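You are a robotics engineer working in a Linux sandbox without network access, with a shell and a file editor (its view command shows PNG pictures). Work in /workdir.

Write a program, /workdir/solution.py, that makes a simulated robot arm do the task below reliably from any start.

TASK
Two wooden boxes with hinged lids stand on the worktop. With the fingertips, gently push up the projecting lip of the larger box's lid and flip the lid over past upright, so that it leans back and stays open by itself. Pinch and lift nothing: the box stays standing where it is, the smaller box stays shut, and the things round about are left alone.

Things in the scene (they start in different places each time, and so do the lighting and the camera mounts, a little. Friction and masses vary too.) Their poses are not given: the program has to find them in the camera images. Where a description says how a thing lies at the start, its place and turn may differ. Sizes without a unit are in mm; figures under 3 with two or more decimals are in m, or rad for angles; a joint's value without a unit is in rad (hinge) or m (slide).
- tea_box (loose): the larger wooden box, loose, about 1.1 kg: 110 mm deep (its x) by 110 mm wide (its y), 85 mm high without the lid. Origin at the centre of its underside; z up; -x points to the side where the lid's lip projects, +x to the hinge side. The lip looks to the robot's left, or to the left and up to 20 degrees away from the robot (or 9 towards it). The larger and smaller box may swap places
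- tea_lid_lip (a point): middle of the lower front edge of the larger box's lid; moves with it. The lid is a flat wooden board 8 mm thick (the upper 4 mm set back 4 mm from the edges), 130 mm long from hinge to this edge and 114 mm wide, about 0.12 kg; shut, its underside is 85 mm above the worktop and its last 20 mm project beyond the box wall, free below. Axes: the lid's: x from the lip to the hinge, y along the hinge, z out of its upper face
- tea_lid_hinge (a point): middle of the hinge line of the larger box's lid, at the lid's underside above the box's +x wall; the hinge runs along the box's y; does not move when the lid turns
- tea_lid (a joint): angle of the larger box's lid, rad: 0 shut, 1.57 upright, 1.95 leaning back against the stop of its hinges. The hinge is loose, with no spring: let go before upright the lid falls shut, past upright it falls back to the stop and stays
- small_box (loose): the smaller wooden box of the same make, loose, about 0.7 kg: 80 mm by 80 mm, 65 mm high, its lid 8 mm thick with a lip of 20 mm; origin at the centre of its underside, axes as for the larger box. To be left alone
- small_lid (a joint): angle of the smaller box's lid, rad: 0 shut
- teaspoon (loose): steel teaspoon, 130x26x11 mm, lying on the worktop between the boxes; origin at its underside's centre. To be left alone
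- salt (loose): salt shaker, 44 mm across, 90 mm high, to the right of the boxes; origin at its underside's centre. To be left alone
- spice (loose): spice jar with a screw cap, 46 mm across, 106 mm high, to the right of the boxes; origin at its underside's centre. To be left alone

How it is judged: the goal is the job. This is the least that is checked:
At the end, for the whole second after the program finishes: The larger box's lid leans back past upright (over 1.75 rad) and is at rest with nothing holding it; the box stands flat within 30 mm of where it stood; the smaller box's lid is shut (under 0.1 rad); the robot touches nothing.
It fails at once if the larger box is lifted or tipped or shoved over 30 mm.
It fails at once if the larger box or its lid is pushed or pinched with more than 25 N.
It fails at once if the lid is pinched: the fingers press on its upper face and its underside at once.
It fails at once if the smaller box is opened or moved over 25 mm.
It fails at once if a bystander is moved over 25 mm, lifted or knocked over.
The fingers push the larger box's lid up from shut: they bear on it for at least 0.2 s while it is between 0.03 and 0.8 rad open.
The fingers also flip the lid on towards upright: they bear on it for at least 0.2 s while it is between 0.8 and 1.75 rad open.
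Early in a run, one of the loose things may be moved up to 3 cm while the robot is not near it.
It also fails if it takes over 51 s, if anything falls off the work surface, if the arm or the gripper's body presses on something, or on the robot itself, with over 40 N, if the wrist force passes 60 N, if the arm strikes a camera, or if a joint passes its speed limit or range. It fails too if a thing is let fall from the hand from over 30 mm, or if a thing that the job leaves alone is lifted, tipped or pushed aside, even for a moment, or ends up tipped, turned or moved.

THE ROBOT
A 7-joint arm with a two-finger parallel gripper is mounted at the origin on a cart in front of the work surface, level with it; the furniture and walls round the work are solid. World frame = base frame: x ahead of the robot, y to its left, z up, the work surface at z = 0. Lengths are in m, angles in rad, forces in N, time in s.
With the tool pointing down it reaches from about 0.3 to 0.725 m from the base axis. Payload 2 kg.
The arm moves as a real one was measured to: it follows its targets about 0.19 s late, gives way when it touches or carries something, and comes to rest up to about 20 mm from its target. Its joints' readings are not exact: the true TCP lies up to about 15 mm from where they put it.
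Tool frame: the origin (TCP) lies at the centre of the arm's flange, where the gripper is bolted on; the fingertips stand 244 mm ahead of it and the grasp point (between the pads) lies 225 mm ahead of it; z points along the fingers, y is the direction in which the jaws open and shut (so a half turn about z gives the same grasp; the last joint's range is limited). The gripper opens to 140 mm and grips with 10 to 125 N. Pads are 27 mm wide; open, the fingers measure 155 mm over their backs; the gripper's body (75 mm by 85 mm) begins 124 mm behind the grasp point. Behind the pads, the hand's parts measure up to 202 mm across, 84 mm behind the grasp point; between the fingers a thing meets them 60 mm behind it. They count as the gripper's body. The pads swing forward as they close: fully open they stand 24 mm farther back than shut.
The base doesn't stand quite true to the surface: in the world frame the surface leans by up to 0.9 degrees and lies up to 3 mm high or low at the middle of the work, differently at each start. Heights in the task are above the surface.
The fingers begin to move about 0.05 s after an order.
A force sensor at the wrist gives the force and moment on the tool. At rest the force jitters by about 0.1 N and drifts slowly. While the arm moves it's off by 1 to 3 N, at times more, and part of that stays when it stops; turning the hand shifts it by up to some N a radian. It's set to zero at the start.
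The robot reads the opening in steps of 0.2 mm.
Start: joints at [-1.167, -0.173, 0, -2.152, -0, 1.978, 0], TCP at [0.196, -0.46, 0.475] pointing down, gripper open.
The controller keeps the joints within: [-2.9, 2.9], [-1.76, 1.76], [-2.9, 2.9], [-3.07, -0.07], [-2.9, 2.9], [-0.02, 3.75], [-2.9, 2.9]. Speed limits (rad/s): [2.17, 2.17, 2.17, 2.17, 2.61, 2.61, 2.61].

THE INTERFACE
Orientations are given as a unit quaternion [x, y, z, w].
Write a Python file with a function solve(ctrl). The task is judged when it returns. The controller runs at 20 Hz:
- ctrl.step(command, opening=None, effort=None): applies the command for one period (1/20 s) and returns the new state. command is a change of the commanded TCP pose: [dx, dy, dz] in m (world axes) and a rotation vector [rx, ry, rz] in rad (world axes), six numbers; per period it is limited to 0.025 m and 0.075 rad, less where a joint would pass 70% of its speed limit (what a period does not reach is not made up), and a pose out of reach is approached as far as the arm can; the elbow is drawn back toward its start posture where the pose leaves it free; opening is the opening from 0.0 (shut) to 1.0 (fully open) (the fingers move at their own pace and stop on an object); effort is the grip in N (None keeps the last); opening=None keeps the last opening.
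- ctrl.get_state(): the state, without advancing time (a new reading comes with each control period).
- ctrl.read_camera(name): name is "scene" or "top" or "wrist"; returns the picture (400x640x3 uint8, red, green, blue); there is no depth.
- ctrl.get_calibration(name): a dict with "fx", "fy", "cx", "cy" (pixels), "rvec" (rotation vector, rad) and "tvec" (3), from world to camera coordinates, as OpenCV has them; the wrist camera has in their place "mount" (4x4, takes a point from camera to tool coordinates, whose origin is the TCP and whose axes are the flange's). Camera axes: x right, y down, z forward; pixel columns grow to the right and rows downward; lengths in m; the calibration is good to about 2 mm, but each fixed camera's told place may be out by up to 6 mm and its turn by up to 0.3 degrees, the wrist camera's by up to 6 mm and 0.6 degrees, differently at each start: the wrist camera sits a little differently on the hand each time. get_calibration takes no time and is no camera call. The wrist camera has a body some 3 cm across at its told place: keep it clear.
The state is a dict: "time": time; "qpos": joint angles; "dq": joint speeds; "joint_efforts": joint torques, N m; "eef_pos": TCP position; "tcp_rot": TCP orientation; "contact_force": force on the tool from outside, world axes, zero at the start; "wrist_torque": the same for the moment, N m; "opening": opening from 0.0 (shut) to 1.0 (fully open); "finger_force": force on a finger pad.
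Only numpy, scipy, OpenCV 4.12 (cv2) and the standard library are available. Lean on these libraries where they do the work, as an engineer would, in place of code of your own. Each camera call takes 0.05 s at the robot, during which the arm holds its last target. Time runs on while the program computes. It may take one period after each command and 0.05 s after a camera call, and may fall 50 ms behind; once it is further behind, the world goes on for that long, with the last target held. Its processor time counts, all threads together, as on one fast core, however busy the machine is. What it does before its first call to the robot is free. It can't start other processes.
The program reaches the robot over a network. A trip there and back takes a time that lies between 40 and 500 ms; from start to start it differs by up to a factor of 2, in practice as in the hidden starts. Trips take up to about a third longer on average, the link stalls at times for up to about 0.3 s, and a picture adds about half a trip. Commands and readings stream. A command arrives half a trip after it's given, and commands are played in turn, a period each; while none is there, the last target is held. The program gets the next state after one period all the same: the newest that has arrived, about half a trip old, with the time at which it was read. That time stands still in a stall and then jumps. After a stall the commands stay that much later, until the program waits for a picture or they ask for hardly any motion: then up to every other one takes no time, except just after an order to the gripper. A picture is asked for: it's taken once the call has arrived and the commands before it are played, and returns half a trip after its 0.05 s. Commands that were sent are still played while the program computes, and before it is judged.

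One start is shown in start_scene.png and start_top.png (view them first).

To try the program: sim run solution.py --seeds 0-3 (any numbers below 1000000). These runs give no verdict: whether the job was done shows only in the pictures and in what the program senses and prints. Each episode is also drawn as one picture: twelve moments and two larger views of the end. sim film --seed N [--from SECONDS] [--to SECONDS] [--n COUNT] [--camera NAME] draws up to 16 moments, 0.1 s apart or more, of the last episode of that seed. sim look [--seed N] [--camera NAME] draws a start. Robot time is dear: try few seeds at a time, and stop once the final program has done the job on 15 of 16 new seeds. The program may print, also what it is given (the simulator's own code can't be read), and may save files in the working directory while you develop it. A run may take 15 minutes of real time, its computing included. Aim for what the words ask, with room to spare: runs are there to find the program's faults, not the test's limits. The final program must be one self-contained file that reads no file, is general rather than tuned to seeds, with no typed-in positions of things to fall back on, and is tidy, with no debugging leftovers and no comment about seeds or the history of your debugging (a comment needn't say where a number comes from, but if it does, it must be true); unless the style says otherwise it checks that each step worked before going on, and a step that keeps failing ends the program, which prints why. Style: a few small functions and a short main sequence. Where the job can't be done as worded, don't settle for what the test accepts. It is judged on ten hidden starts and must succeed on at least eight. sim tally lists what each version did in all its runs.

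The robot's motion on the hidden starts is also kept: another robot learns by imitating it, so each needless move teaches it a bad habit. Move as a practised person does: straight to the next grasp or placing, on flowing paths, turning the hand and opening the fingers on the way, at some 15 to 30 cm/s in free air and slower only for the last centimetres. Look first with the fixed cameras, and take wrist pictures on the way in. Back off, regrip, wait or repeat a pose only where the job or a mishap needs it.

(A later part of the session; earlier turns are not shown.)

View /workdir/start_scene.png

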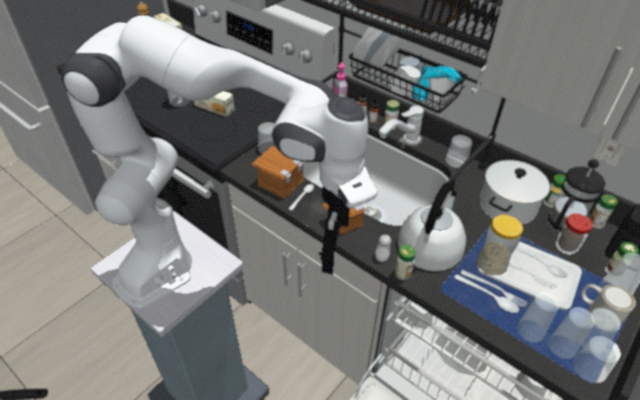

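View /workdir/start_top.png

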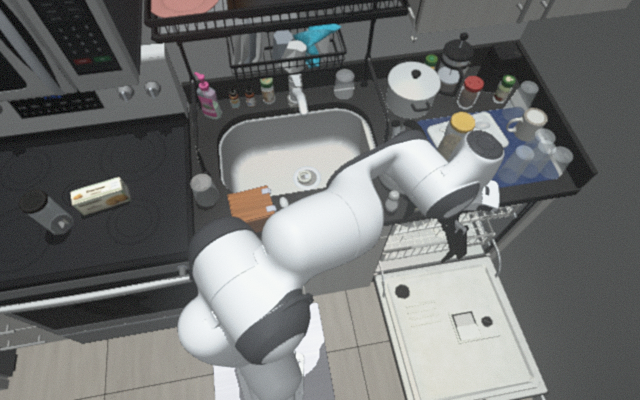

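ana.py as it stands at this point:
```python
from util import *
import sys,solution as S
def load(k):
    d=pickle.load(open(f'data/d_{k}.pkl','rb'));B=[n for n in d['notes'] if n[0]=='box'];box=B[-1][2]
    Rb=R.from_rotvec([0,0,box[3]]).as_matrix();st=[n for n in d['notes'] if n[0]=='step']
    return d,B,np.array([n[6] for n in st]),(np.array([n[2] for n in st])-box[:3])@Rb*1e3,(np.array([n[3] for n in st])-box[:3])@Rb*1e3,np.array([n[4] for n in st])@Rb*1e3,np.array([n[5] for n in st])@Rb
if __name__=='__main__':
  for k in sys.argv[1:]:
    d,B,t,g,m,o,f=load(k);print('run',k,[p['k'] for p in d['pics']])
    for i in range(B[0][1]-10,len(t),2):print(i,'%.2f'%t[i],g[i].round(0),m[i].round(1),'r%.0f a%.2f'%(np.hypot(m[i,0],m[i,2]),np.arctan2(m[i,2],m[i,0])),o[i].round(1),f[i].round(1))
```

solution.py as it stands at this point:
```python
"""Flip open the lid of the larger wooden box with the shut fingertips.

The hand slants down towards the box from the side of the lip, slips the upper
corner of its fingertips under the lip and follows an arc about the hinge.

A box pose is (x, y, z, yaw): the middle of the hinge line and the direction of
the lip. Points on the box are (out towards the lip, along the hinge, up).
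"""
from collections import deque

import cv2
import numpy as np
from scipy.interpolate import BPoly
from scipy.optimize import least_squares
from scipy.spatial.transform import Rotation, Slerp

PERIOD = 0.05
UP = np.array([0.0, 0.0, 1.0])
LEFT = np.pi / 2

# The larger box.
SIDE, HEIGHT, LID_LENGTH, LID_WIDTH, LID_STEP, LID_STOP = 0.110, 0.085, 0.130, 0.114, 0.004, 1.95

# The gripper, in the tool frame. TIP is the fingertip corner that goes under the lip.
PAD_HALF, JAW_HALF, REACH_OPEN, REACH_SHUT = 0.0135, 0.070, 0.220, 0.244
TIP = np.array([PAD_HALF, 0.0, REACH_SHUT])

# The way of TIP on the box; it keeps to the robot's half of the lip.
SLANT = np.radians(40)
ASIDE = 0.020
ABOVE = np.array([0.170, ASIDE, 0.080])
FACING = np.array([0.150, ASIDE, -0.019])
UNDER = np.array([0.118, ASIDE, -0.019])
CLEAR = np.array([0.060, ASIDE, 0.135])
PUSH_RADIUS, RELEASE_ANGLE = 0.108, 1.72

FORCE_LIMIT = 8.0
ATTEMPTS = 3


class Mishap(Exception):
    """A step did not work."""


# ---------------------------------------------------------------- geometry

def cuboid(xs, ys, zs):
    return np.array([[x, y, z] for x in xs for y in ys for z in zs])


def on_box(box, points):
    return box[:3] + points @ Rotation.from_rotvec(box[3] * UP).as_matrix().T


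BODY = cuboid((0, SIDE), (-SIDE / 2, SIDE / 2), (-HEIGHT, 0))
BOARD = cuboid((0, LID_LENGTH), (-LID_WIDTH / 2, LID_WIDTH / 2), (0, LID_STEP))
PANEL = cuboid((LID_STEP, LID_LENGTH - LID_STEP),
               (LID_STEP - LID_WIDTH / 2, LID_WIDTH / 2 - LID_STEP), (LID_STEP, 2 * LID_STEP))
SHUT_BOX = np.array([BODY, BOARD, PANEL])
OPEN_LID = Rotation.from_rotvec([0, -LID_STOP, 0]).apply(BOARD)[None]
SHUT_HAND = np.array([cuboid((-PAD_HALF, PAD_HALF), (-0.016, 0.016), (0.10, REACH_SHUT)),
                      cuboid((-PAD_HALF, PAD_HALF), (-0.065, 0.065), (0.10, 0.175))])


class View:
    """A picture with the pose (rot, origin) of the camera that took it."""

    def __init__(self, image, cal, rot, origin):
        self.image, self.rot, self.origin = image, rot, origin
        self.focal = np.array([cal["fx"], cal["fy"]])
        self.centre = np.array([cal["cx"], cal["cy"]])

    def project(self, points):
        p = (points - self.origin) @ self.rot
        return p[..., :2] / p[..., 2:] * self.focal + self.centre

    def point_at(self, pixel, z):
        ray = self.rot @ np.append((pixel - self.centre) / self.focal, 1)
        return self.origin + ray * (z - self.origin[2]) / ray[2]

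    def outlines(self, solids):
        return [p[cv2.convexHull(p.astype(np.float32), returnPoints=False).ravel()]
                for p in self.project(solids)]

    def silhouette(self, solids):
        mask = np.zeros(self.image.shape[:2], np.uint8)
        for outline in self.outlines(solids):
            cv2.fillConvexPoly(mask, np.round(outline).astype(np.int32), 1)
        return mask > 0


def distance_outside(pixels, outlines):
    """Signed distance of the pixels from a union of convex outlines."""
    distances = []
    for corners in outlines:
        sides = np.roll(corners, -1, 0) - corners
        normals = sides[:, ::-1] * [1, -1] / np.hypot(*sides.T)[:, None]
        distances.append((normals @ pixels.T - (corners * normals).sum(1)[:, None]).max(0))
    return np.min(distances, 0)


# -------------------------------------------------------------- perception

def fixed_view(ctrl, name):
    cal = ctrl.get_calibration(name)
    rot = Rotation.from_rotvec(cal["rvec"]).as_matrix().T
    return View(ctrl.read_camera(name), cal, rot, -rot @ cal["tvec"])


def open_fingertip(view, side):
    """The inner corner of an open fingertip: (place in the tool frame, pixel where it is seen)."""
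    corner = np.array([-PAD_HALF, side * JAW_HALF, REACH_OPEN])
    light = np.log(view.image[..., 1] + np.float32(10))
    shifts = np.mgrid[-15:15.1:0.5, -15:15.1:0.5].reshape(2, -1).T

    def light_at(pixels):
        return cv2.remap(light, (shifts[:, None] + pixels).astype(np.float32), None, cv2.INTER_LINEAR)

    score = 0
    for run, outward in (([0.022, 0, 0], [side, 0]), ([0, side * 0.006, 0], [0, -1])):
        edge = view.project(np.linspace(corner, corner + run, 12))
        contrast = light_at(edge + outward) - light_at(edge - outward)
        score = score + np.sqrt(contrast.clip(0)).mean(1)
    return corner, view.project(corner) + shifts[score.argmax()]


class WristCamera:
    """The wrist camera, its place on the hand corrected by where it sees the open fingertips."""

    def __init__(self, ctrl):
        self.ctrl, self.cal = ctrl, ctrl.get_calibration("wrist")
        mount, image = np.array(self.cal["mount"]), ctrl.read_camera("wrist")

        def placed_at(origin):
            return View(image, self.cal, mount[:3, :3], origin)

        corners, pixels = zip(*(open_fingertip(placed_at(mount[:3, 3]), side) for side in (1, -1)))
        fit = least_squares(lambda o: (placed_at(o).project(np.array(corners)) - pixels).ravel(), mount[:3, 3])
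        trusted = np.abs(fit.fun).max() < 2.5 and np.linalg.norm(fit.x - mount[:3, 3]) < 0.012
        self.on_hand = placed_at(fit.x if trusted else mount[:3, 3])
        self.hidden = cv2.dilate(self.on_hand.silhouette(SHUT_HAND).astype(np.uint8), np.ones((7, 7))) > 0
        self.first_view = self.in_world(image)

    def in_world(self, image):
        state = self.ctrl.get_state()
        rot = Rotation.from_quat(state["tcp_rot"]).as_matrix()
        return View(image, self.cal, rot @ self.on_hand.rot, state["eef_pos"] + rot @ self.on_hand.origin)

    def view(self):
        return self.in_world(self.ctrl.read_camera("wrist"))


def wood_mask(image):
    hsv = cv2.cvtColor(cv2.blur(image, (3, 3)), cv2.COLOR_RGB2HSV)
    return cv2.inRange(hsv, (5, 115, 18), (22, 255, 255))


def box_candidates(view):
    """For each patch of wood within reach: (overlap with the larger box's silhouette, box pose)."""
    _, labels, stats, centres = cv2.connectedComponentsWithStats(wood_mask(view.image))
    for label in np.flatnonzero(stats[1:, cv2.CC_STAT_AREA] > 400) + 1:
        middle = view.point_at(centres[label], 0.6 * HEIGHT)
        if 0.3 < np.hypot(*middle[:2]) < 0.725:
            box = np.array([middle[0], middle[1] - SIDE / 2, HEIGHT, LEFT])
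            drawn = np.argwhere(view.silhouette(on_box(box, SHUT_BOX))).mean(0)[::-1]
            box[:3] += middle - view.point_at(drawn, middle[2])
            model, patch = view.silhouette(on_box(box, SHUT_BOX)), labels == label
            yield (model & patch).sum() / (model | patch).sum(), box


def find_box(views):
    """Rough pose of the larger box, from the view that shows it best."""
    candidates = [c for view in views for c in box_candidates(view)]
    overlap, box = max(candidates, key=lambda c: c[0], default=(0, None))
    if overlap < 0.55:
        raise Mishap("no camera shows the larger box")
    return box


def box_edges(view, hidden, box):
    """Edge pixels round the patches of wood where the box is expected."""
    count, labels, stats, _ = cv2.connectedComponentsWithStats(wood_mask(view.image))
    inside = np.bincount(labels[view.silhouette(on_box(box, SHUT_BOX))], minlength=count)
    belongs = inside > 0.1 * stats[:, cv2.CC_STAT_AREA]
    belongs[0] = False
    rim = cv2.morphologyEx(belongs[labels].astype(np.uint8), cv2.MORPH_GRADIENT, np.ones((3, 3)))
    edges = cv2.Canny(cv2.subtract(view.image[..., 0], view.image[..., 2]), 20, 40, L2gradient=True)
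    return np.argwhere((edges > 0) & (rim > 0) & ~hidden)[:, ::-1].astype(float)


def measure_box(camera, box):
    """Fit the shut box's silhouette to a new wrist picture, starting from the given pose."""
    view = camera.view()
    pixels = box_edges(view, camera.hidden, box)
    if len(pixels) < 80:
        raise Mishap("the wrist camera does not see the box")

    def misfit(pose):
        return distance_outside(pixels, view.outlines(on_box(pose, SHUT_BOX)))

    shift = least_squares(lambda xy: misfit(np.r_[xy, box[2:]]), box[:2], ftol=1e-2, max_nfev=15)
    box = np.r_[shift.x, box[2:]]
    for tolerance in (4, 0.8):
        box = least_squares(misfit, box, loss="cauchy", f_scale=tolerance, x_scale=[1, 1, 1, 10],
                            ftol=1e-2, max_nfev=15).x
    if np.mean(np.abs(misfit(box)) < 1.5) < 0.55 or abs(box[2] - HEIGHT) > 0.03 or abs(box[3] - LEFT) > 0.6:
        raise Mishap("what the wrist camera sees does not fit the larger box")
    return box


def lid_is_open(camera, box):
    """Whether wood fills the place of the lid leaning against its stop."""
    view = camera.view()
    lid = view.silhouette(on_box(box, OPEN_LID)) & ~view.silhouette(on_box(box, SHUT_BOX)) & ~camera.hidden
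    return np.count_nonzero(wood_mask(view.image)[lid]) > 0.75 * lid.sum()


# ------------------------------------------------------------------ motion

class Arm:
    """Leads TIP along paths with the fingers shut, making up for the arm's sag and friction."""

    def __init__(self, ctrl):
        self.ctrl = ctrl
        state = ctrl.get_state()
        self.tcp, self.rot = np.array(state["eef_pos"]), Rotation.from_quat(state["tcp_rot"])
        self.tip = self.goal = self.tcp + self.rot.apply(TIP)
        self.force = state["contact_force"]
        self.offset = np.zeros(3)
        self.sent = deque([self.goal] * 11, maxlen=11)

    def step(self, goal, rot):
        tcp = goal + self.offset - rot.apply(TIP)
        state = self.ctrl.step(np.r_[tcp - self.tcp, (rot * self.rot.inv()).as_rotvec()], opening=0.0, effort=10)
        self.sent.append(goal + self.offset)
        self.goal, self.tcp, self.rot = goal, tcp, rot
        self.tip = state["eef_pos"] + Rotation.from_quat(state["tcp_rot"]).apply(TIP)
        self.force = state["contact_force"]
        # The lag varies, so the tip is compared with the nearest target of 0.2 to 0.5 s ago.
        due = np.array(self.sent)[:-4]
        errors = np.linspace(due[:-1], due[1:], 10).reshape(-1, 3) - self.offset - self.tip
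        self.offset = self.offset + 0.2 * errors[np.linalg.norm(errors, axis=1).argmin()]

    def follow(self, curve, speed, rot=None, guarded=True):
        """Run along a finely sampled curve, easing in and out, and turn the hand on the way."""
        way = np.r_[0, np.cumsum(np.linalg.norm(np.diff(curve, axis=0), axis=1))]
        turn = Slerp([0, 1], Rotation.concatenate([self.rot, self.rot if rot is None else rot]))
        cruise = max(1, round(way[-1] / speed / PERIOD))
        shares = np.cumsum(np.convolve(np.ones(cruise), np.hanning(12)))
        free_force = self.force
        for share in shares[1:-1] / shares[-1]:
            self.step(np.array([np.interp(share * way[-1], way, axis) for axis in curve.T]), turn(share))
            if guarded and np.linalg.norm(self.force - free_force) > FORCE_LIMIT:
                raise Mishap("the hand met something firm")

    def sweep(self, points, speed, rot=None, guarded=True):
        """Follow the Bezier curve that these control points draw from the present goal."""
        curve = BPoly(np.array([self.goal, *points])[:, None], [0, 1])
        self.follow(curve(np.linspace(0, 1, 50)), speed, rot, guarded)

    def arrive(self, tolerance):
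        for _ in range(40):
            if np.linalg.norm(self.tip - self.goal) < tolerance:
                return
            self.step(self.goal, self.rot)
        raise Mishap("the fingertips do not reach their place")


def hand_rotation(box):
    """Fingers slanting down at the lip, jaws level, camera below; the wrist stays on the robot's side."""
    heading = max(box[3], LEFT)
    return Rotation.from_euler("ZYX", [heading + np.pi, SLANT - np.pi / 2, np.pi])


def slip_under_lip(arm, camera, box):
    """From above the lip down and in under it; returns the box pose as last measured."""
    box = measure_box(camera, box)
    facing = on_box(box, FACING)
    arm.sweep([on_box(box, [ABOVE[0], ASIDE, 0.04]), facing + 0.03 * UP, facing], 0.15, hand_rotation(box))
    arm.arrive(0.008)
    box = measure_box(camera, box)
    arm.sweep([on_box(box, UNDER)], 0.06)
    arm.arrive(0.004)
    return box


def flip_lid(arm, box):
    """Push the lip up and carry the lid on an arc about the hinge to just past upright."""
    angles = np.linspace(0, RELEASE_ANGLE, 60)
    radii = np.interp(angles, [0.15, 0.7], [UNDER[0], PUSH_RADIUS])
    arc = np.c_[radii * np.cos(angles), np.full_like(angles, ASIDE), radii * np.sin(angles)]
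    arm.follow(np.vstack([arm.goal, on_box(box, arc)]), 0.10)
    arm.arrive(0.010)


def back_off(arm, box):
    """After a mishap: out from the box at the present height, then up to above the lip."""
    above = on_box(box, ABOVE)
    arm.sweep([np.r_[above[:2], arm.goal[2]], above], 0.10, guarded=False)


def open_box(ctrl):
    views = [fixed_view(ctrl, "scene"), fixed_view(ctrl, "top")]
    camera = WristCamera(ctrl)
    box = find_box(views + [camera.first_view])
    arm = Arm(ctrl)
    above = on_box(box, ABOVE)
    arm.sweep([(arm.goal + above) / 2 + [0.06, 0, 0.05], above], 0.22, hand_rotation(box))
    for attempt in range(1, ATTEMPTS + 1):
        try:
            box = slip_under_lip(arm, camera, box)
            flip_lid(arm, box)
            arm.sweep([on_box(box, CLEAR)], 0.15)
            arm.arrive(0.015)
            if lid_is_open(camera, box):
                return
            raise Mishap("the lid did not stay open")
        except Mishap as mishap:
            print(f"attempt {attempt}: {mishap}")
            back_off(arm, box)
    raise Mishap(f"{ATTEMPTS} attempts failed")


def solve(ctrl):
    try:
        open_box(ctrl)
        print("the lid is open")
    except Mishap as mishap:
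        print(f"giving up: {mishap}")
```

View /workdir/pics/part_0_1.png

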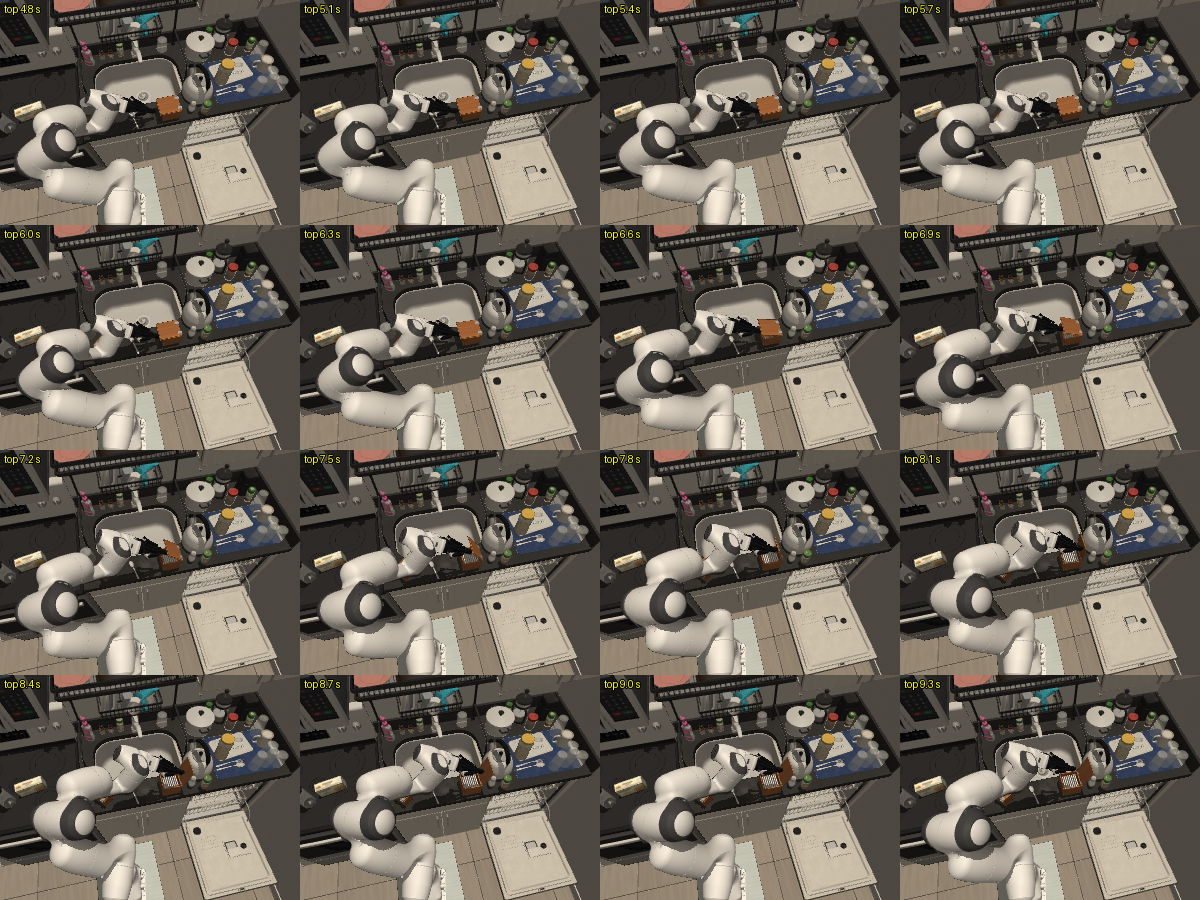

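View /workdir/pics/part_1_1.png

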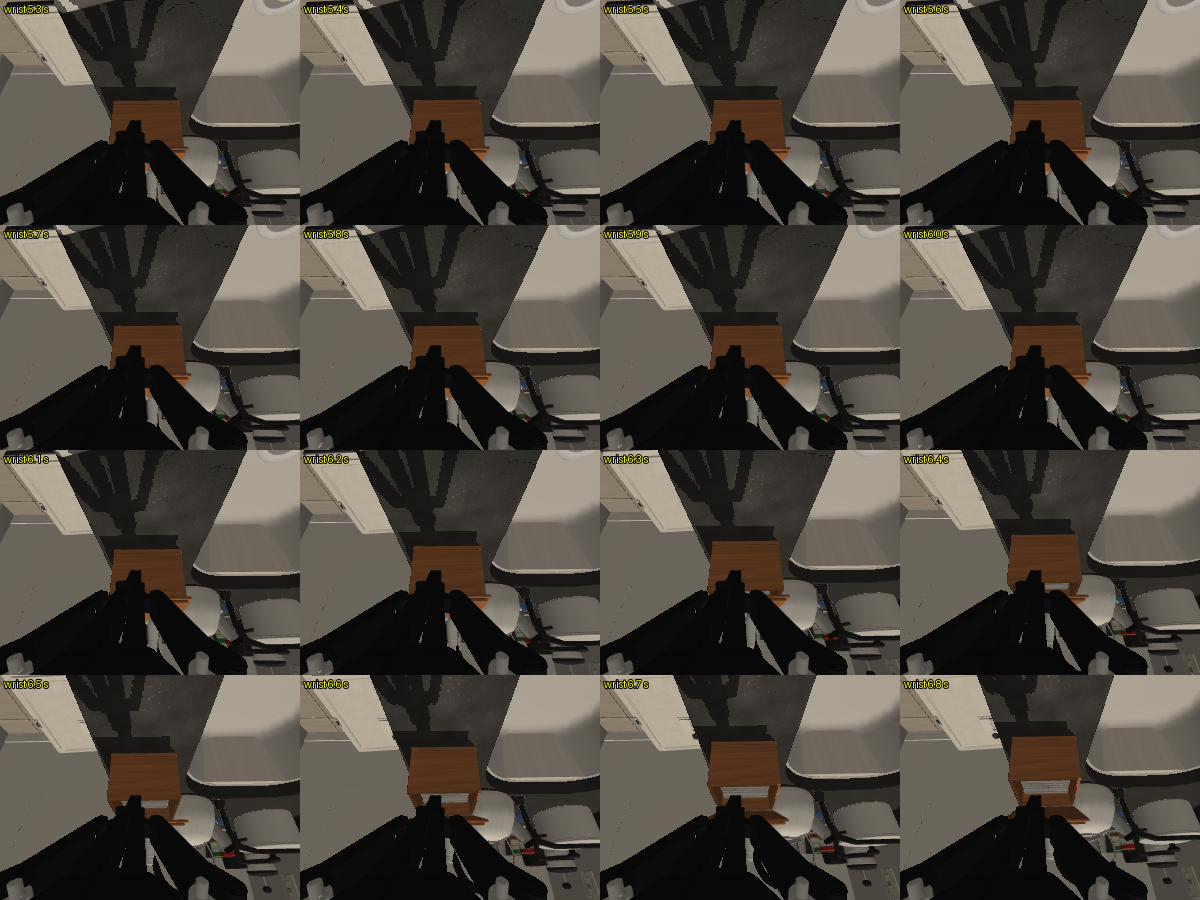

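```bash
cd /workdir; python3 - <<'E'
s=open('solution.py').read()
a=s.index('# ------------------------------------------------------------------ motion')
s=s[:a]+'''# ------------------------------------------------------------------ motion

class Arm:
    """Leads TIP along paths with the fingers shut, making up for the arm's sag and friction."""

    def __init__(self, ctrl):
        self.ctrl = ctrl
        state = ctrl.get_state()
        self.tcp, self.rot = np.array(state["eef_pos"]), Rotation.from_quat(state["tcp_rot"])
        self.tip, self.force = self.tcp + self.rot.apply(TIP), state["contact_force"]
        self.restart()

    def restart(self):
        """Plan on from where the tip is, dropping any push that has built up."""
        self.goal, self.offset = self.tip, np.zeros(3)
        self.sent = deque([self.goal] * 11, maxlen=11)

    def step(self, goal, rot):
        move = goal + self.offset - rot.apply(TIP) - self.tcp
        move *= MAX_STEP / max(MAX_STEP, np.linalg.norm(move))
        state = self.ctrl.step(np.r_[move, (rot * self.rot.inv()).as_rotvec()], opening=0.0, effort=10)
        self.sent.append(goal + self.offset)
        self.goal, self.tcp, self.rot = goal, self.tcp + move, rot
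        self.tip = state["eef_pos"] + Rotation.from_quat(state["tcp_rot"]).apply(TIP)
        self.force = state["contact_force"]
        # The lag varies, so the tip is compared with the nearest target of 0.2 to 0.5 s ago.
        due = np.array(self.sent)[:-4]
        errors = np.linspace(due[:-1], due[1:], 10).reshape(-1, 3) - self.offset - self.tip
        self.offset = self.offset + 0.2 * errors[np.linalg.norm(errors, axis=1).argmin()]

    def follow(self, curve, speed, rot=None, force_limit=FORCE_LIMIT):
        """Run along a finely sampled curve, easing in and out, and turn the hand on the way."""
        rot = self.rot if rot is None else rot
        turn = Slerp([0, 1], Rotation.concatenate([self.rot, rot]))
        way = np.r_[0, np.cumsum(np.linalg.norm(np.diff(curve, axis=0), axis=1))]
        duration = max(way[-1] / speed, (rot * self.rot.inv()).magnitude() / TURN_RATE, PERIOD)
        ramp = np.hanning(round(speed / ACCELERATION / PERIOD) + 3)[1:-1]
        shares = np.cumsum(np.convolve(np.ones(round(duration / PERIOD)), ramp))
        free_force = self.force
        for share in shares / shares[-1]:
            self.step(np.array([np.interp(share * way[-1], way, axis) for axis in curve.T]), turn(share))
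            if np.linalg.norm(self.force - free_force) > force_limit:
                raise Mishap("the hand met something firm")

    def sweep(self, points, speed, rot=None, force_limit=FORCE_LIMIT):
        """Follow the Bezier curve that these control points draw from the present goal."""
        curve = BPoly(np.array([self.goal, *points])[:, None], [0, 1])
        self.follow(curve(np.linspace(0, 1, 50)), speed, rot, force_limit)

    def arrive(self, tolerance):
        """Let the lagging tip come this near its goal; a miss along the lip does not count."""
        free_force = self.force
        for _ in range(40):
            if np.linalg.norm(self.rot.inv().apply(self.tip - self.goal)[[0, 2]]) < tolerance:
                return
            if np.linalg.norm(self.force - free_force) > FORCE_LIMIT:
                break
            self.step(self.goal, self.rot)
        raise Mishap("the fingertips do not reach their place")


def hand_rotation(box):
    """Fingers slanting down at the lip, jaws level, camera below; the wrist stays on the robot's side."""
    heading = max(box[3], LEFT)
    return Rotation.from_euler("ZYX", [heading + np.pi, SLANT - np.pi / 2, np.pi])


def come_above_lip(arm, box):
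    above = on_box(box, ABOVE)
    bow = (arm.goal + above) / 2 + [0.06, 0, 0.05]
    arm.sweep([bow, above], 0.22, hand_rotation(box), force_limit=2.5 * FORCE_LIMIT)


def face_lip(arm, box):
    facing = on_box(box, FACING)
    arm.sweep([on_box(box, ABOVE) - 0.04 * UP, facing + 0.03 * UP, facing], 0.15, hand_rotation(box))
    arm.arrive(0.015)


def slip_under_lip(arm, box):
    arm.sweep([on_box(box, UNDER)], 0.06)
    arm.arrive(0.008)


def flip_lid(arm, box):
    """Push the lip up and carry the lid on an arc about the hinge to just past upright."""
    angles = np.linspace(0, RELEASE_ANGLE, 60)
    radii = np.interp(angles, [0.15, 0.7], [UNDER[0], PUSH_RADIUS])
    arc = np.c_[radii * np.cos(angles), np.full_like(angles, ASIDE), radii * np.sin(angles)]
    arm.follow(np.vstack([arm.goal, on_box(box, arc)]), 0.10)
    arm.arrive(0.012)


def withdraw(arm, box):
    arm.sweep([on_box(box, CLEAR)], 0.15)
    arm.arrive(0.015)


def back_off(arm, box):
    """After a mishap: out from the box, then up to above the lip."""
    arm.restart()
    above = on_box(box, ABOVE)
    arm.sweep([np.r_[above[:2], arm.goal[2]], above], 0.10, force_limit=np.inf)


# ----------------------------------------------------------- main sequence

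def open_box(ctrl):
    views = [fixed_view(ctrl, "scene"), fixed_view(ctrl, "top")]
    camera = WristCamera(ctrl)
    box = find_box(views + [camera.first_view])
    arm = Arm(ctrl)
    come_above_lip(arm, box)
    for attempt in range(1, ATTEMPTS + 1):
        try:
            box = measure_box(camera, box)
            face_lip(arm, box)
            box = measure_box(camera, box)
            slip_under_lip(arm, box)
            flip_lid(arm, box)
            withdraw(arm, box)
            if lid_is_open(camera, box):
                return
            raise Mishap("the lid did not stay open")
        except Mishap as mishap:
            print(f"attempt {attempt}: {mishap}")
            back_off(arm, box)
    raise Mishap(f"{ATTEMPTS} attempts failed")


def solve(ctrl):
    try:
        open_box(ctrl)
        print("the lid is open")
    except Mishap as mishap:
        print(f"giving up: {mishap}")
'''
s=s.replace('''FORCE_LIMIT = 8.0
''','''MAX_STEP, ACCELERATION, TURN_RATE = 0.022, 0.5, 0.5
FORCE_LIMIT = 8.0
''').replace("UNDER = np.array([0.118,","UNDER = np.array([0.117,")
open('solution.py','w').write(s)
E
cat > probe2.py <<'E'
import sys; sys.path.insert(0,'/workdir')
import numpy as np
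import solution as S, dev
def solve(c):
    import importlib; importlib.reload(S)
    def touch(arm,box):
        arm.sweep([S.on_box(box,[.124,.02,-.032])],.06);arm.arrive(.004)
        try: arm.sweep([S.on_box(box,[.100,.02,-.032])],.010,force_limit=2.0)
        except S.Mishap: pass
        arm.sweep([S.on_box(box,[.13,.02,-.03])],.05)
        raise KeyError
    S.slip_under_lip=touch
    dev.importlib=type('x',(),{'reload':staticmethod(lambda m:m)})
    try: dev.solve(c)
    except KeyError: pass
E
sim run probe2.py --seeds 4-6; for k in 2 3 4; do python3 ana.py $k | tail -n 38 | head -n 34; echo; done
```

```text
seed 4: ran (11.05 s)
  peaks (forces smoothed over 0.04 s; joint_speed as a share of its limit): {'wrist_N': 3.45, 'joint_speed': 0.59}
  printed:
      rough [4.640e-01 1.000e-03 8.500e-02 1.571e+00] 
      t=4.53 box [ 0.4572 -0.0082  0.0933  1.2473]
      t=5.94 box [ 0.456  -0.0078  0.0903  1.2548]
    saved d 4
seed 5: ran (8.52 s)
  peaks (forces smoothed over 0.04 s; joint_speed as a share of its limit): {'wrist_N': 3.36, 'joint_speed': 0.54}
  printed:
      rough [ 0.452 -0.319  0.085  1.571] 
      t=2.92 box [ 0.4765 -0.3125  0.0899  1.7481]
      t=4.19 box [ 0.4719 -0.3113  0.0864  1.734 ]
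    saved d 2
seed 6: ran (10.8 s)
  peaks (forces smoothed over 0.04 s; joint_speed as a share of its limit): {'wrist_N': 2.47, 'joint_speed': 0.59}
  printed:
      rough [0.459 0.007 0.085 1.571] 
      t=4.43 box [ 0.4795 -0.0161  0.0931  1.6682]
      t=5.79 box [ 0.4762 -0.0149  0.0928  1.6651]
    saved d 3
seed 4 drawn, picture: /workdir/pics/film_9_4.png
seed 5 drawn, picture: /workdir/pics/film_9_5.png
seed 6 drawn, picture: /workdir/pics/film_9_6.png
3 run
51 3.17 [166.  15.  64.] [163.6  10.4  80.8] r182 a0.46 [-2.8 -2.2  2. ] [ 0.6 -1.  -1. ]
53 3.27 [163.  16.  49.] [163.2  10.4  80.1] r182 a0.46 [-2.2 -1.6  2.1] [ 1.  -0.6 -0.8]
55 3.38 [159.  17.  35.] [163.5  11.9  77. ] r181 a0.44 [-1.7 -1.7  2.2] [ 1.  -1.1 -0.3]
57 3.48 [155.  18.  21.] [163.5  13.2  67.8] r177 a0.39 [-1.3 -1.7  2.2] [ 1.4 -0.7 -1. ]
59 3.58 [151.  18.   7.] [161.6  14.7  54.3] r170 a0.32 [-0.9 -1.5  2.1] [ 1.1 -1.1 -1.1]
61 3.67 [148.  18.  -7.] [158.   16.3  39.3] r163 a0.24 [-0.4 -1.3  2. ] [ 1.9 -0.7 -1.9]
63 3.77 [148.  18. -14.] [154.6  17.5  23.5] r156 a0.15 [-0.3 -1.3  1.9] [ 0.7 -1.  -1.7]
65 3.88 [148.  18. -15.] [152.4  19.2   7.9] r153 a0.05 [-0.9 -1.8  2.1] [ 1.1 -0.5 -3. ]
67 3.98 [148.  18. -15.] [151.4  21.4  -2.5] r151 a-0.02 [-1.7 -2.9  2.2] [ 0.5 -0.5 -1.6]
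69 4.29 [145.  18. -17.] [151.5  20.7 -12. ] r152 a-0.08 [-2.5 -3.4  2.2] [ 0.9 -0.3 -1.5]
71 4.39 [141.  18. -20.] [151.4  20.5 -12.1] r152 a-0.08 [-3.  -3.6  2.2] [ 1.1 -0.4 -1.1]
73 4.49 [136.  19. -24.] [150.6  19.9 -12.9] r151 a-0.09 [-3.1 -3.6  1.9] [ 1.9 -0.2 -0.7]
75 4.59 [131.  19. -27.] [147.5  19.4 -15.1] r148 a-0.10 [-3.  -3.8  1.5] [ 0.9 -0.8 -1.2]
77 4.69 [126.  20. -30.] [142.4  19.5 -18.1] r144 a-0.13 [-2.9 -4.1  1.3] [ 1.4 -0.8 -1.3]
79 4.79 [124.  20. -32.] [136.8  19.9 -21.5] r138 a-0.16 [-2.8 -4.3  1.2] [ 0.8 -0.3 -1.6]
81 4.89 [124.  20. -32.] [131.6  20.5 -25.1] r134 a-0.19 [-2.7 -4.5  1. ] [ 1.4 -0.  -2.1]
83 4.99 [124.  20. -32.] [127.3  21.4 -27.9] r130 a-0.22 [-2.5 -4.9  0.8] [ 0.9 -0.  -1.8]
85 5.09 [124.  20. -32.] [125.   22.1 -29.2] r128 a-0.23 [-2.3 -5.3  0.5] [ 1.3 -0.7 -1.4]
87 5.19 [123.  20. -32.] [124.8  22.1 -29.6] r128 a-0.23 [-2.1 -5.7  0.4] [ 1.3 -0.6 -1.1]
89 5.29 [122.  20. -32.] [125.4  21.9 -30. ] r129 a-0.24 [-2.7 -5.9  0. ] [ 1.3 -0.5 -1.5]
91 5.39 [120.  20. -32.] [125.5  21.7 -30.3] r129 a-0.24 [-3.3 -6.  -0.2] [ 1.5 -0.9 -1.6]
93 5.49 [120.  20. -32.] [124.9  21.6 -30.6] r129 a-0.24 [-3.4 -6.1 -0.3] [ 1.  -0.7 -1.7]
95 5.59 [118.  20. -32.] [123.6  21.7 -31. ] r127 a-0.25 [-3.3 -6.3 -0.4] [ 0.9 -0.9 -1.6]
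97 5.69 [118.  20. -32.] [122.   21.8 -31.3] r126 a-0.25 [-3.2 -6.8 -0.4] [ 0.8 -0.6 -1.6]
99 5.79 [116.  20. -32.] [120.5  22.1 -31.6] r125 a-0.26 [-3.2 -7.2 -0.4] [ 0.7 -0.6 -1.4]
101 5.89 [116.  20. -32.] [119.5  22.1 -31.8] r124 a-0.26 [-3.2 -7.5 -0.5] [ 0.8 -0.5 -1.4]
103 5.99 [114.  20. -32.] [118.7  21.8 -31.9] r123 a-0.26 [-3.2 -7.7 -0.5] [ 1.2 -0.6 -1.2]
105 6.09 [113.  20. -32.] [117.9  21.3 -31.9] r122 a-0.26 [-3.1 -7.7 -0.5] [ 1.2 -0.7 -1.7]
107 6.19 [112.  20. -32.] [117.   21.  -31.9] r121 a-0.27 [-3.1 -7.7 -0.5] [ 0.9 -0.4 -1.4]
109 6.29 [112.  20. -32.] [116.   20.7 -31.8] r120 a-0.27 [-3.1 -7.7 -0.5] [ 1.1 -0.4 -1.8]
111 6.39 [110.  20. -32.] [115.   20.7 -31.8] r119 a-0.27 [-3.1 -7.9 -0.6] [ 1.3 -0.5 -1.5]
113 6.49 [110.  20. -32.] [114.   20.7 -31.9] r118 a-0.27 [-3.1 -8.  -0.6] [ 1.3 -0.8 -1.5]
115 6.59 [108.  20. -32.] [113.3  20.6 -32. ] r118 a-0.28 [-3.1 -8.1 -0.5] [ 3.2  0.1 -0. ]
117 6.69 [111.  20. -32.] [113.3  20.5 -32.1] r118 a-0.28 [-3.3 -8.1 -0.5] [3.2 0.3 0.1]

93 5.48 [148.  17. -19.] [152.   18.5   2.9] r152 a0.02 [ 1.  -1.4  4.4] [-2.  -0.6 -0.7]
95 5.58 [148.  17. -19.] [149.4  19.6  -6.9] r150 a-0.05 [ 0.8 -2.   4.3] [-2.  -0.4 -1.2]
97 5.89 [146.  18. -20.] [148.6  19.2 -12.3] r149 a-0.08 [ 0.9 -2.3  4.3] [-1.3 -0.3 -0.8]
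99 5.99 [140.  18. -23.] [148.7  19.1 -12.3] r149 a-0.08 [ 0.9 -2.5  3.9] [-0.8 -0.1 -0.7]
101 6.09 [135.  19. -26.] [148.8  19.  -12.7] r149 a-0.09 [ 0.8 -2.5  2.1] [-0.9 -0.1  0.1]
103 6.19 [129.  19. -29.] [147.4  18.8 -14.1] r148 a-0.10 [ 1.1 -2.6  1.2] [-0.6  0.  -0.4]
105 6.29 [125.  20. -32.] [143.6  19.2 -16.8] r145 a-0.12 [ 1.3 -3.   0.8] [-0.6 -0.2  0.1]
107 6.39 [124.  20. -32.] [138.1  19.8 -20.2] r140 a-0.15 [ 1.3 -3.3  0.7] [-0.8  0.1 -0.5]
109 6.49 [124.  20. -32.] [132.1  20.4 -23.6] r134 a-0.18 [ 1.6 -3.5  0.3] [-0.9  0.  -0.9]
111 6.59 [124.  20. -32.] [127.4  20.9 -25.8] r130 a-0.20 [ 2.  -3.7 -0.3] [-1.7 -0.1 -1.1]
113 6.69 [124.  20. -32.] [125.4  21.  -26.7] r128 a-0.21 [ 2.5 -3.8 -0.9] [-1.5 -0.  -0.9]
115 6.79 [124.  20. -32.] [125.3  20.8 -27. ] r128 a-0.21 [ 2.1 -3.8 -1.7] [-1.  -0.4 -0.4]
117 6.89 [124.  20. -32.] [125.6  20.7 -27.2] r128 a-0.21 [ 1.3 -3.8 -2.6] [-1.1 -0.3 -0.6]
119 6.99 [124.  20. -32.] [125.9  20.7 -27.6] r129 a-0.22 [ 0.7 -3.9 -3.1] [-1.  -0.1 -0.6]
121 7.09 [124.  20. -32.] [126.1  20.8 -28.1] r129 a-0.22 [ 0.3 -4.1 -3.3] [-0.9  0.1 -0.5]
123 7.19 [124.  20. -32.] [126.2  20.7 -28.6] r129 a-0.22 [ 0.2 -4.2 -3.6] [-1.1  0.  -0.3]
125 7.29 [124.  20. -32.] [126.1  20.5 -29. ] r129 a-0.23 [ 0.2 -4.3 -3.8] [-1.  -0.1 -0.3]
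127 7.39 [123.  20. -32.] [125.7  20.3 -29.2] r129 a-0.23 [ 0.2 -4.2 -4.2] [-1.  -0.1 -0.3]
129 7.49 [122.  20. -32.] [125.4  20.2 -29.4] r129 a-0.23 [-0.  -4.2 -4.6] [-1.2 -0.2 -0.4]
131 7.59 [121.  20. -32.] [124.9  20.1 -29.7] r128 a-0.23 [-0.2 -4.1 -4.9] [-1.3  0.  -0.2]
133 7.69 [120.  20. -32.] [124.2  20.1 -30. ] r128 a-0.24 [-0.2 -4.1 -5.1] [-0.7 -0.3 -0.3]
135 7.79 [119.  20. -32.] [123.1  20.2 -30.4] r127 a-0.24 [-0.1 -4.2 -5.3] [-1.1 -0.4 -0.3]
137 7.89 [118.  20. -32.] [121.9  20.3 -30.9] r126 a-0.25 [-0.1 -4.3 -5.3] [-0.6  0.1 -0.2]
139 7.99 [117.  20. -32.] [120.9  20.5 -31.3] r125 a-0.25 [-0.1 -4.4 -5.3] [-0.8 -0.1 -0.5]
141 8.09 [116.  20. -32.] [120.   20.5 -31.6] r124 a-0.26 [-0.1 -4.5 -5.3] [-1.  -0.1 -0.3]
143 8.19 [115.  20. -32.] [119.2  20.6 -31.9] r123 a-0.26 [-0.1 -4.6 -5.3] [-1.1  0.1 -0.2]
145 8.29 [114.  20. -32.] [118.4  20.6 -32.2] r123 a-0.27 [-0.1 -4.7 -5.2] [-1.1 -0.  -0.7]
147 8.39 [113.  20. -32.] [117.6  20.7 -32.5] r122 a-0.27 [-0.2 -4.8 -5.1] [-0.9 -0.1 -0.6]
149 8.49 [112.  20. -32.] [116.8  20.7 -32.8] r121 a-0.27 [-0.2 -4.9 -4.9] [-0.9 -0.2 -0.5]
151 8.59 [111.  20. -32.] [115.8  20.7 -33.1] r120 a-0.28 [-0.3 -5.  -4.7] [-1.  -0.1 -0.2]
153 8.69 [110.  20. -32.] [114.9  20.6 -33.4] r120 a-0.28 [-0.4 -5.  -4.4] [-0.7  0.  -0.2]
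155 8.79 [109.  20. -32.] [114.   20.5 -33.6] r119 a-0.29 [-0.5 -5.1 -4.2] [0.5 0.2 0.4]
157 8.89 [109.  20. -32.] [114.   20.5 -33.6] r119 a-0.29 [-0.8 -5.1 -3.9] [0.9 0.8 0.9]
159 8.99 [113.  20. -32.] [114.   20.4 -33.6] r119 a-0.29 [-1.4 -5.2 -3.7] [0.8 0.6 0.7]

94 5.68 [150.  18. -16.] [149.4  23.3   1.1] r149 a0.01 [ 6.6 -5.   5.8] [ 1.5 -0.  -0.4]
96 5.99 [150.  18. -16.] [150.5  20.9  -9.3] r151 a-0.06 [ 6.3 -5.3  5.8] [ 1.2  0.4 -0.2]
98 6.08 [145.  18. -19.] [151.4  20.4  -9.2] r152 a-0.06 [ 5.5 -5.1  5.8] [ 1.4  0.2 -0.2]
100 6.19 [140.  19. -22.] [151.8  19.9  -9.2] r152 a-0.06 [ 4.9 -4.9  4.1] [ 1.5  0.3 -0.1]
102 6.29 [134.  19. -26.] [151.7  20.   -9.9] r152 a-0.07 [ 4.9 -5.3  2.4] [1.3 0.4 0.4]
104 6.39 [129.  20. -29.] [150.3  19.9 -11.9] r151 a-0.08 [ 5.3 -5.8  1.9] [1.4 0.4 0.6]
106 6.49 [125.  20. -32.] [146.4  19.  -15.6] r147 a-0.11 [ 5.3 -6.1  2. ] [1.9 0.4 0.3]
108 6.59 [124.  20. -32.] [140.5  17.5 -20.1] r142 a-0.14 [ 5.1 -5.5  2.4] [1.4 0.7 0. ]
110 6.69 [124.  20. -32.] [134.4  16.  -24.3] r137 a-0.18 [ 5.1 -4.4  2.5] [ 1.1 -0.2 -0.4]
112 6.79 [124.  20. -32.] [129.7  15.5 -27.1] r132 a-0.21 [ 5.4 -3.4  2.2] [ 0.9  0.2 -0.6]
114 6.89 [124.  20. -32.] [127.8  16.  -28.2] r131 a-0.22 [ 5.7 -2.8  1.8] [ 1.2 -0.1 -0. ]
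116 6.99 [124.  20. -32.] [128.   17.2 -28.7] r131 a-0.22 [ 4.7 -2.9  1. ] [ 1.2 -0.4  0.1]
118 7.09 [124.  20. -32.] [129.   18.6 -29.1] r132 a-0.22 [ 3.2 -2.6  0.4] [ 1.1  0.2 -0. ]
120 7.19 [124.  20. -32.] [129.9  19.7 -29.5] r133 a-0.22 [ 2.  -2.5  0. ] [1.4 0.  0.1]
122 7.29 [124.  20. -32.] [129.8  20.4 -30. ] r133 a-0.23 [ 1.3 -2.7 -0.1] [ 1.5 -0.2  0.2]
124 7.39 [124.  20. -32.] [128.6  20.6 -30.7] r132 a-0.23 [ 1.  -2.9  0. ] [ 1.5 -0.1 -0. ]
126 7.49 [124.  20. -32.] [127.1  20.6 -31.4] r131 a-0.24 [ 1.  -3.1  0.1] [ 1.3  0.3 -0.2]
128 7.59 [123.  20. -32.] [125.9  20.5 -31.9] r130 a-0.25 [ 1.  -3.1  0.1] [ 1.1  0.6 -0.2]
130 7.69 [122.  20. -32.] [125.1  20.4 -32.2] r129 a-0.25 [ 1.  -3.   0.1] [ 1.4  0.2 -0.3]
132 7.79 [121.  20. -32.] [124.5  20.2 -32.2] r129 a-0.25 [ 1.  -3.   0.2] [ 1.7 -0.1 -0.4]
134 7.89 [120.  20. -32.] [123.7  20.  -32.2] r128 a-0.25 [ 0.9 -3.   0.2] [ 1.9 -0.1 -0.5]
136 7.99 [119.  20. -32.] [122.7  19.9 -32.1] r127 a-0.26 [ 0.9 -3.   0.2] [ 2.   0.3 -0.3]
138 8.08 [118.  20. -32.] [121.8  19.8 -32. ] r126 a-0.26 [ 0.9 -3.   0.1] [ 1.7  0.2 -0.3]
140 8.19 [117.  20. -32.] [120.7  19.8 -32. ] r125 a-0.26 [ 1.  -2.9  0.1] [ 1.7  0.2 -0.3]
142 8.29 [116.  20. -32.] [119.7  19.7 -32. ] r124 a-0.26 [ 1.  -2.8  0.1] [ 1.8  0.3 -0.1]
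144 8.38 [115.  20. -32.] [118.7  19.6 -32. ] r123 a-0.26 [ 0.9 -2.8  0.1] [ 1.7  0.2 -0.3]
146 8.49 [114.  20. -32.] [117.5  19.5 -32. ] r122 a-0.27 [ 0.9 -2.7  0.1] [1.9 0.5 0. ]
148 8.59 [113.  20. -32.] [116.5  19.4 -32. ] r121 a-0.27 [ 1.  -2.5  0.1] [ 1.4  0.2 -0.4]
150 8.69 [112.  20. -32.] [115.6  19.3 -32. ] r120 a-0.27 [ 1.  -2.4  0.1] [2.3 0.1 0.1]
152 8.79 [111.  20. -32.] [115.7  19.3 -32. ] r120 a-0.27 [ 0.9 -2.3  0.1] [2.1 0.4 0.1]
154 8.89 [110.  20. -32.] [115.6  19.3 -32. ] r120 a-0.27 [ 0.6 -2.2  0.1] [2.5 0.7 0.3]
156 8.99 [109.  20. -32.] [115.5  19.3 -32. ] r120 a-0.27 [ 0.1 -2.2  0.1] [2.9 0.7 0.3]
158 9.09 [108.  20. -32.] [115.5  19.3 -32. ] r120 a-0.27 [-0.6 -2.1  0.1] [3.3 0.7 0.6]
160 9.19 [110.  20. -32.] [115.4  19.2 -32. ] r120 a-0.27 [-1.4 -1.9  0.1] [3.8 1.1 0.8]
```

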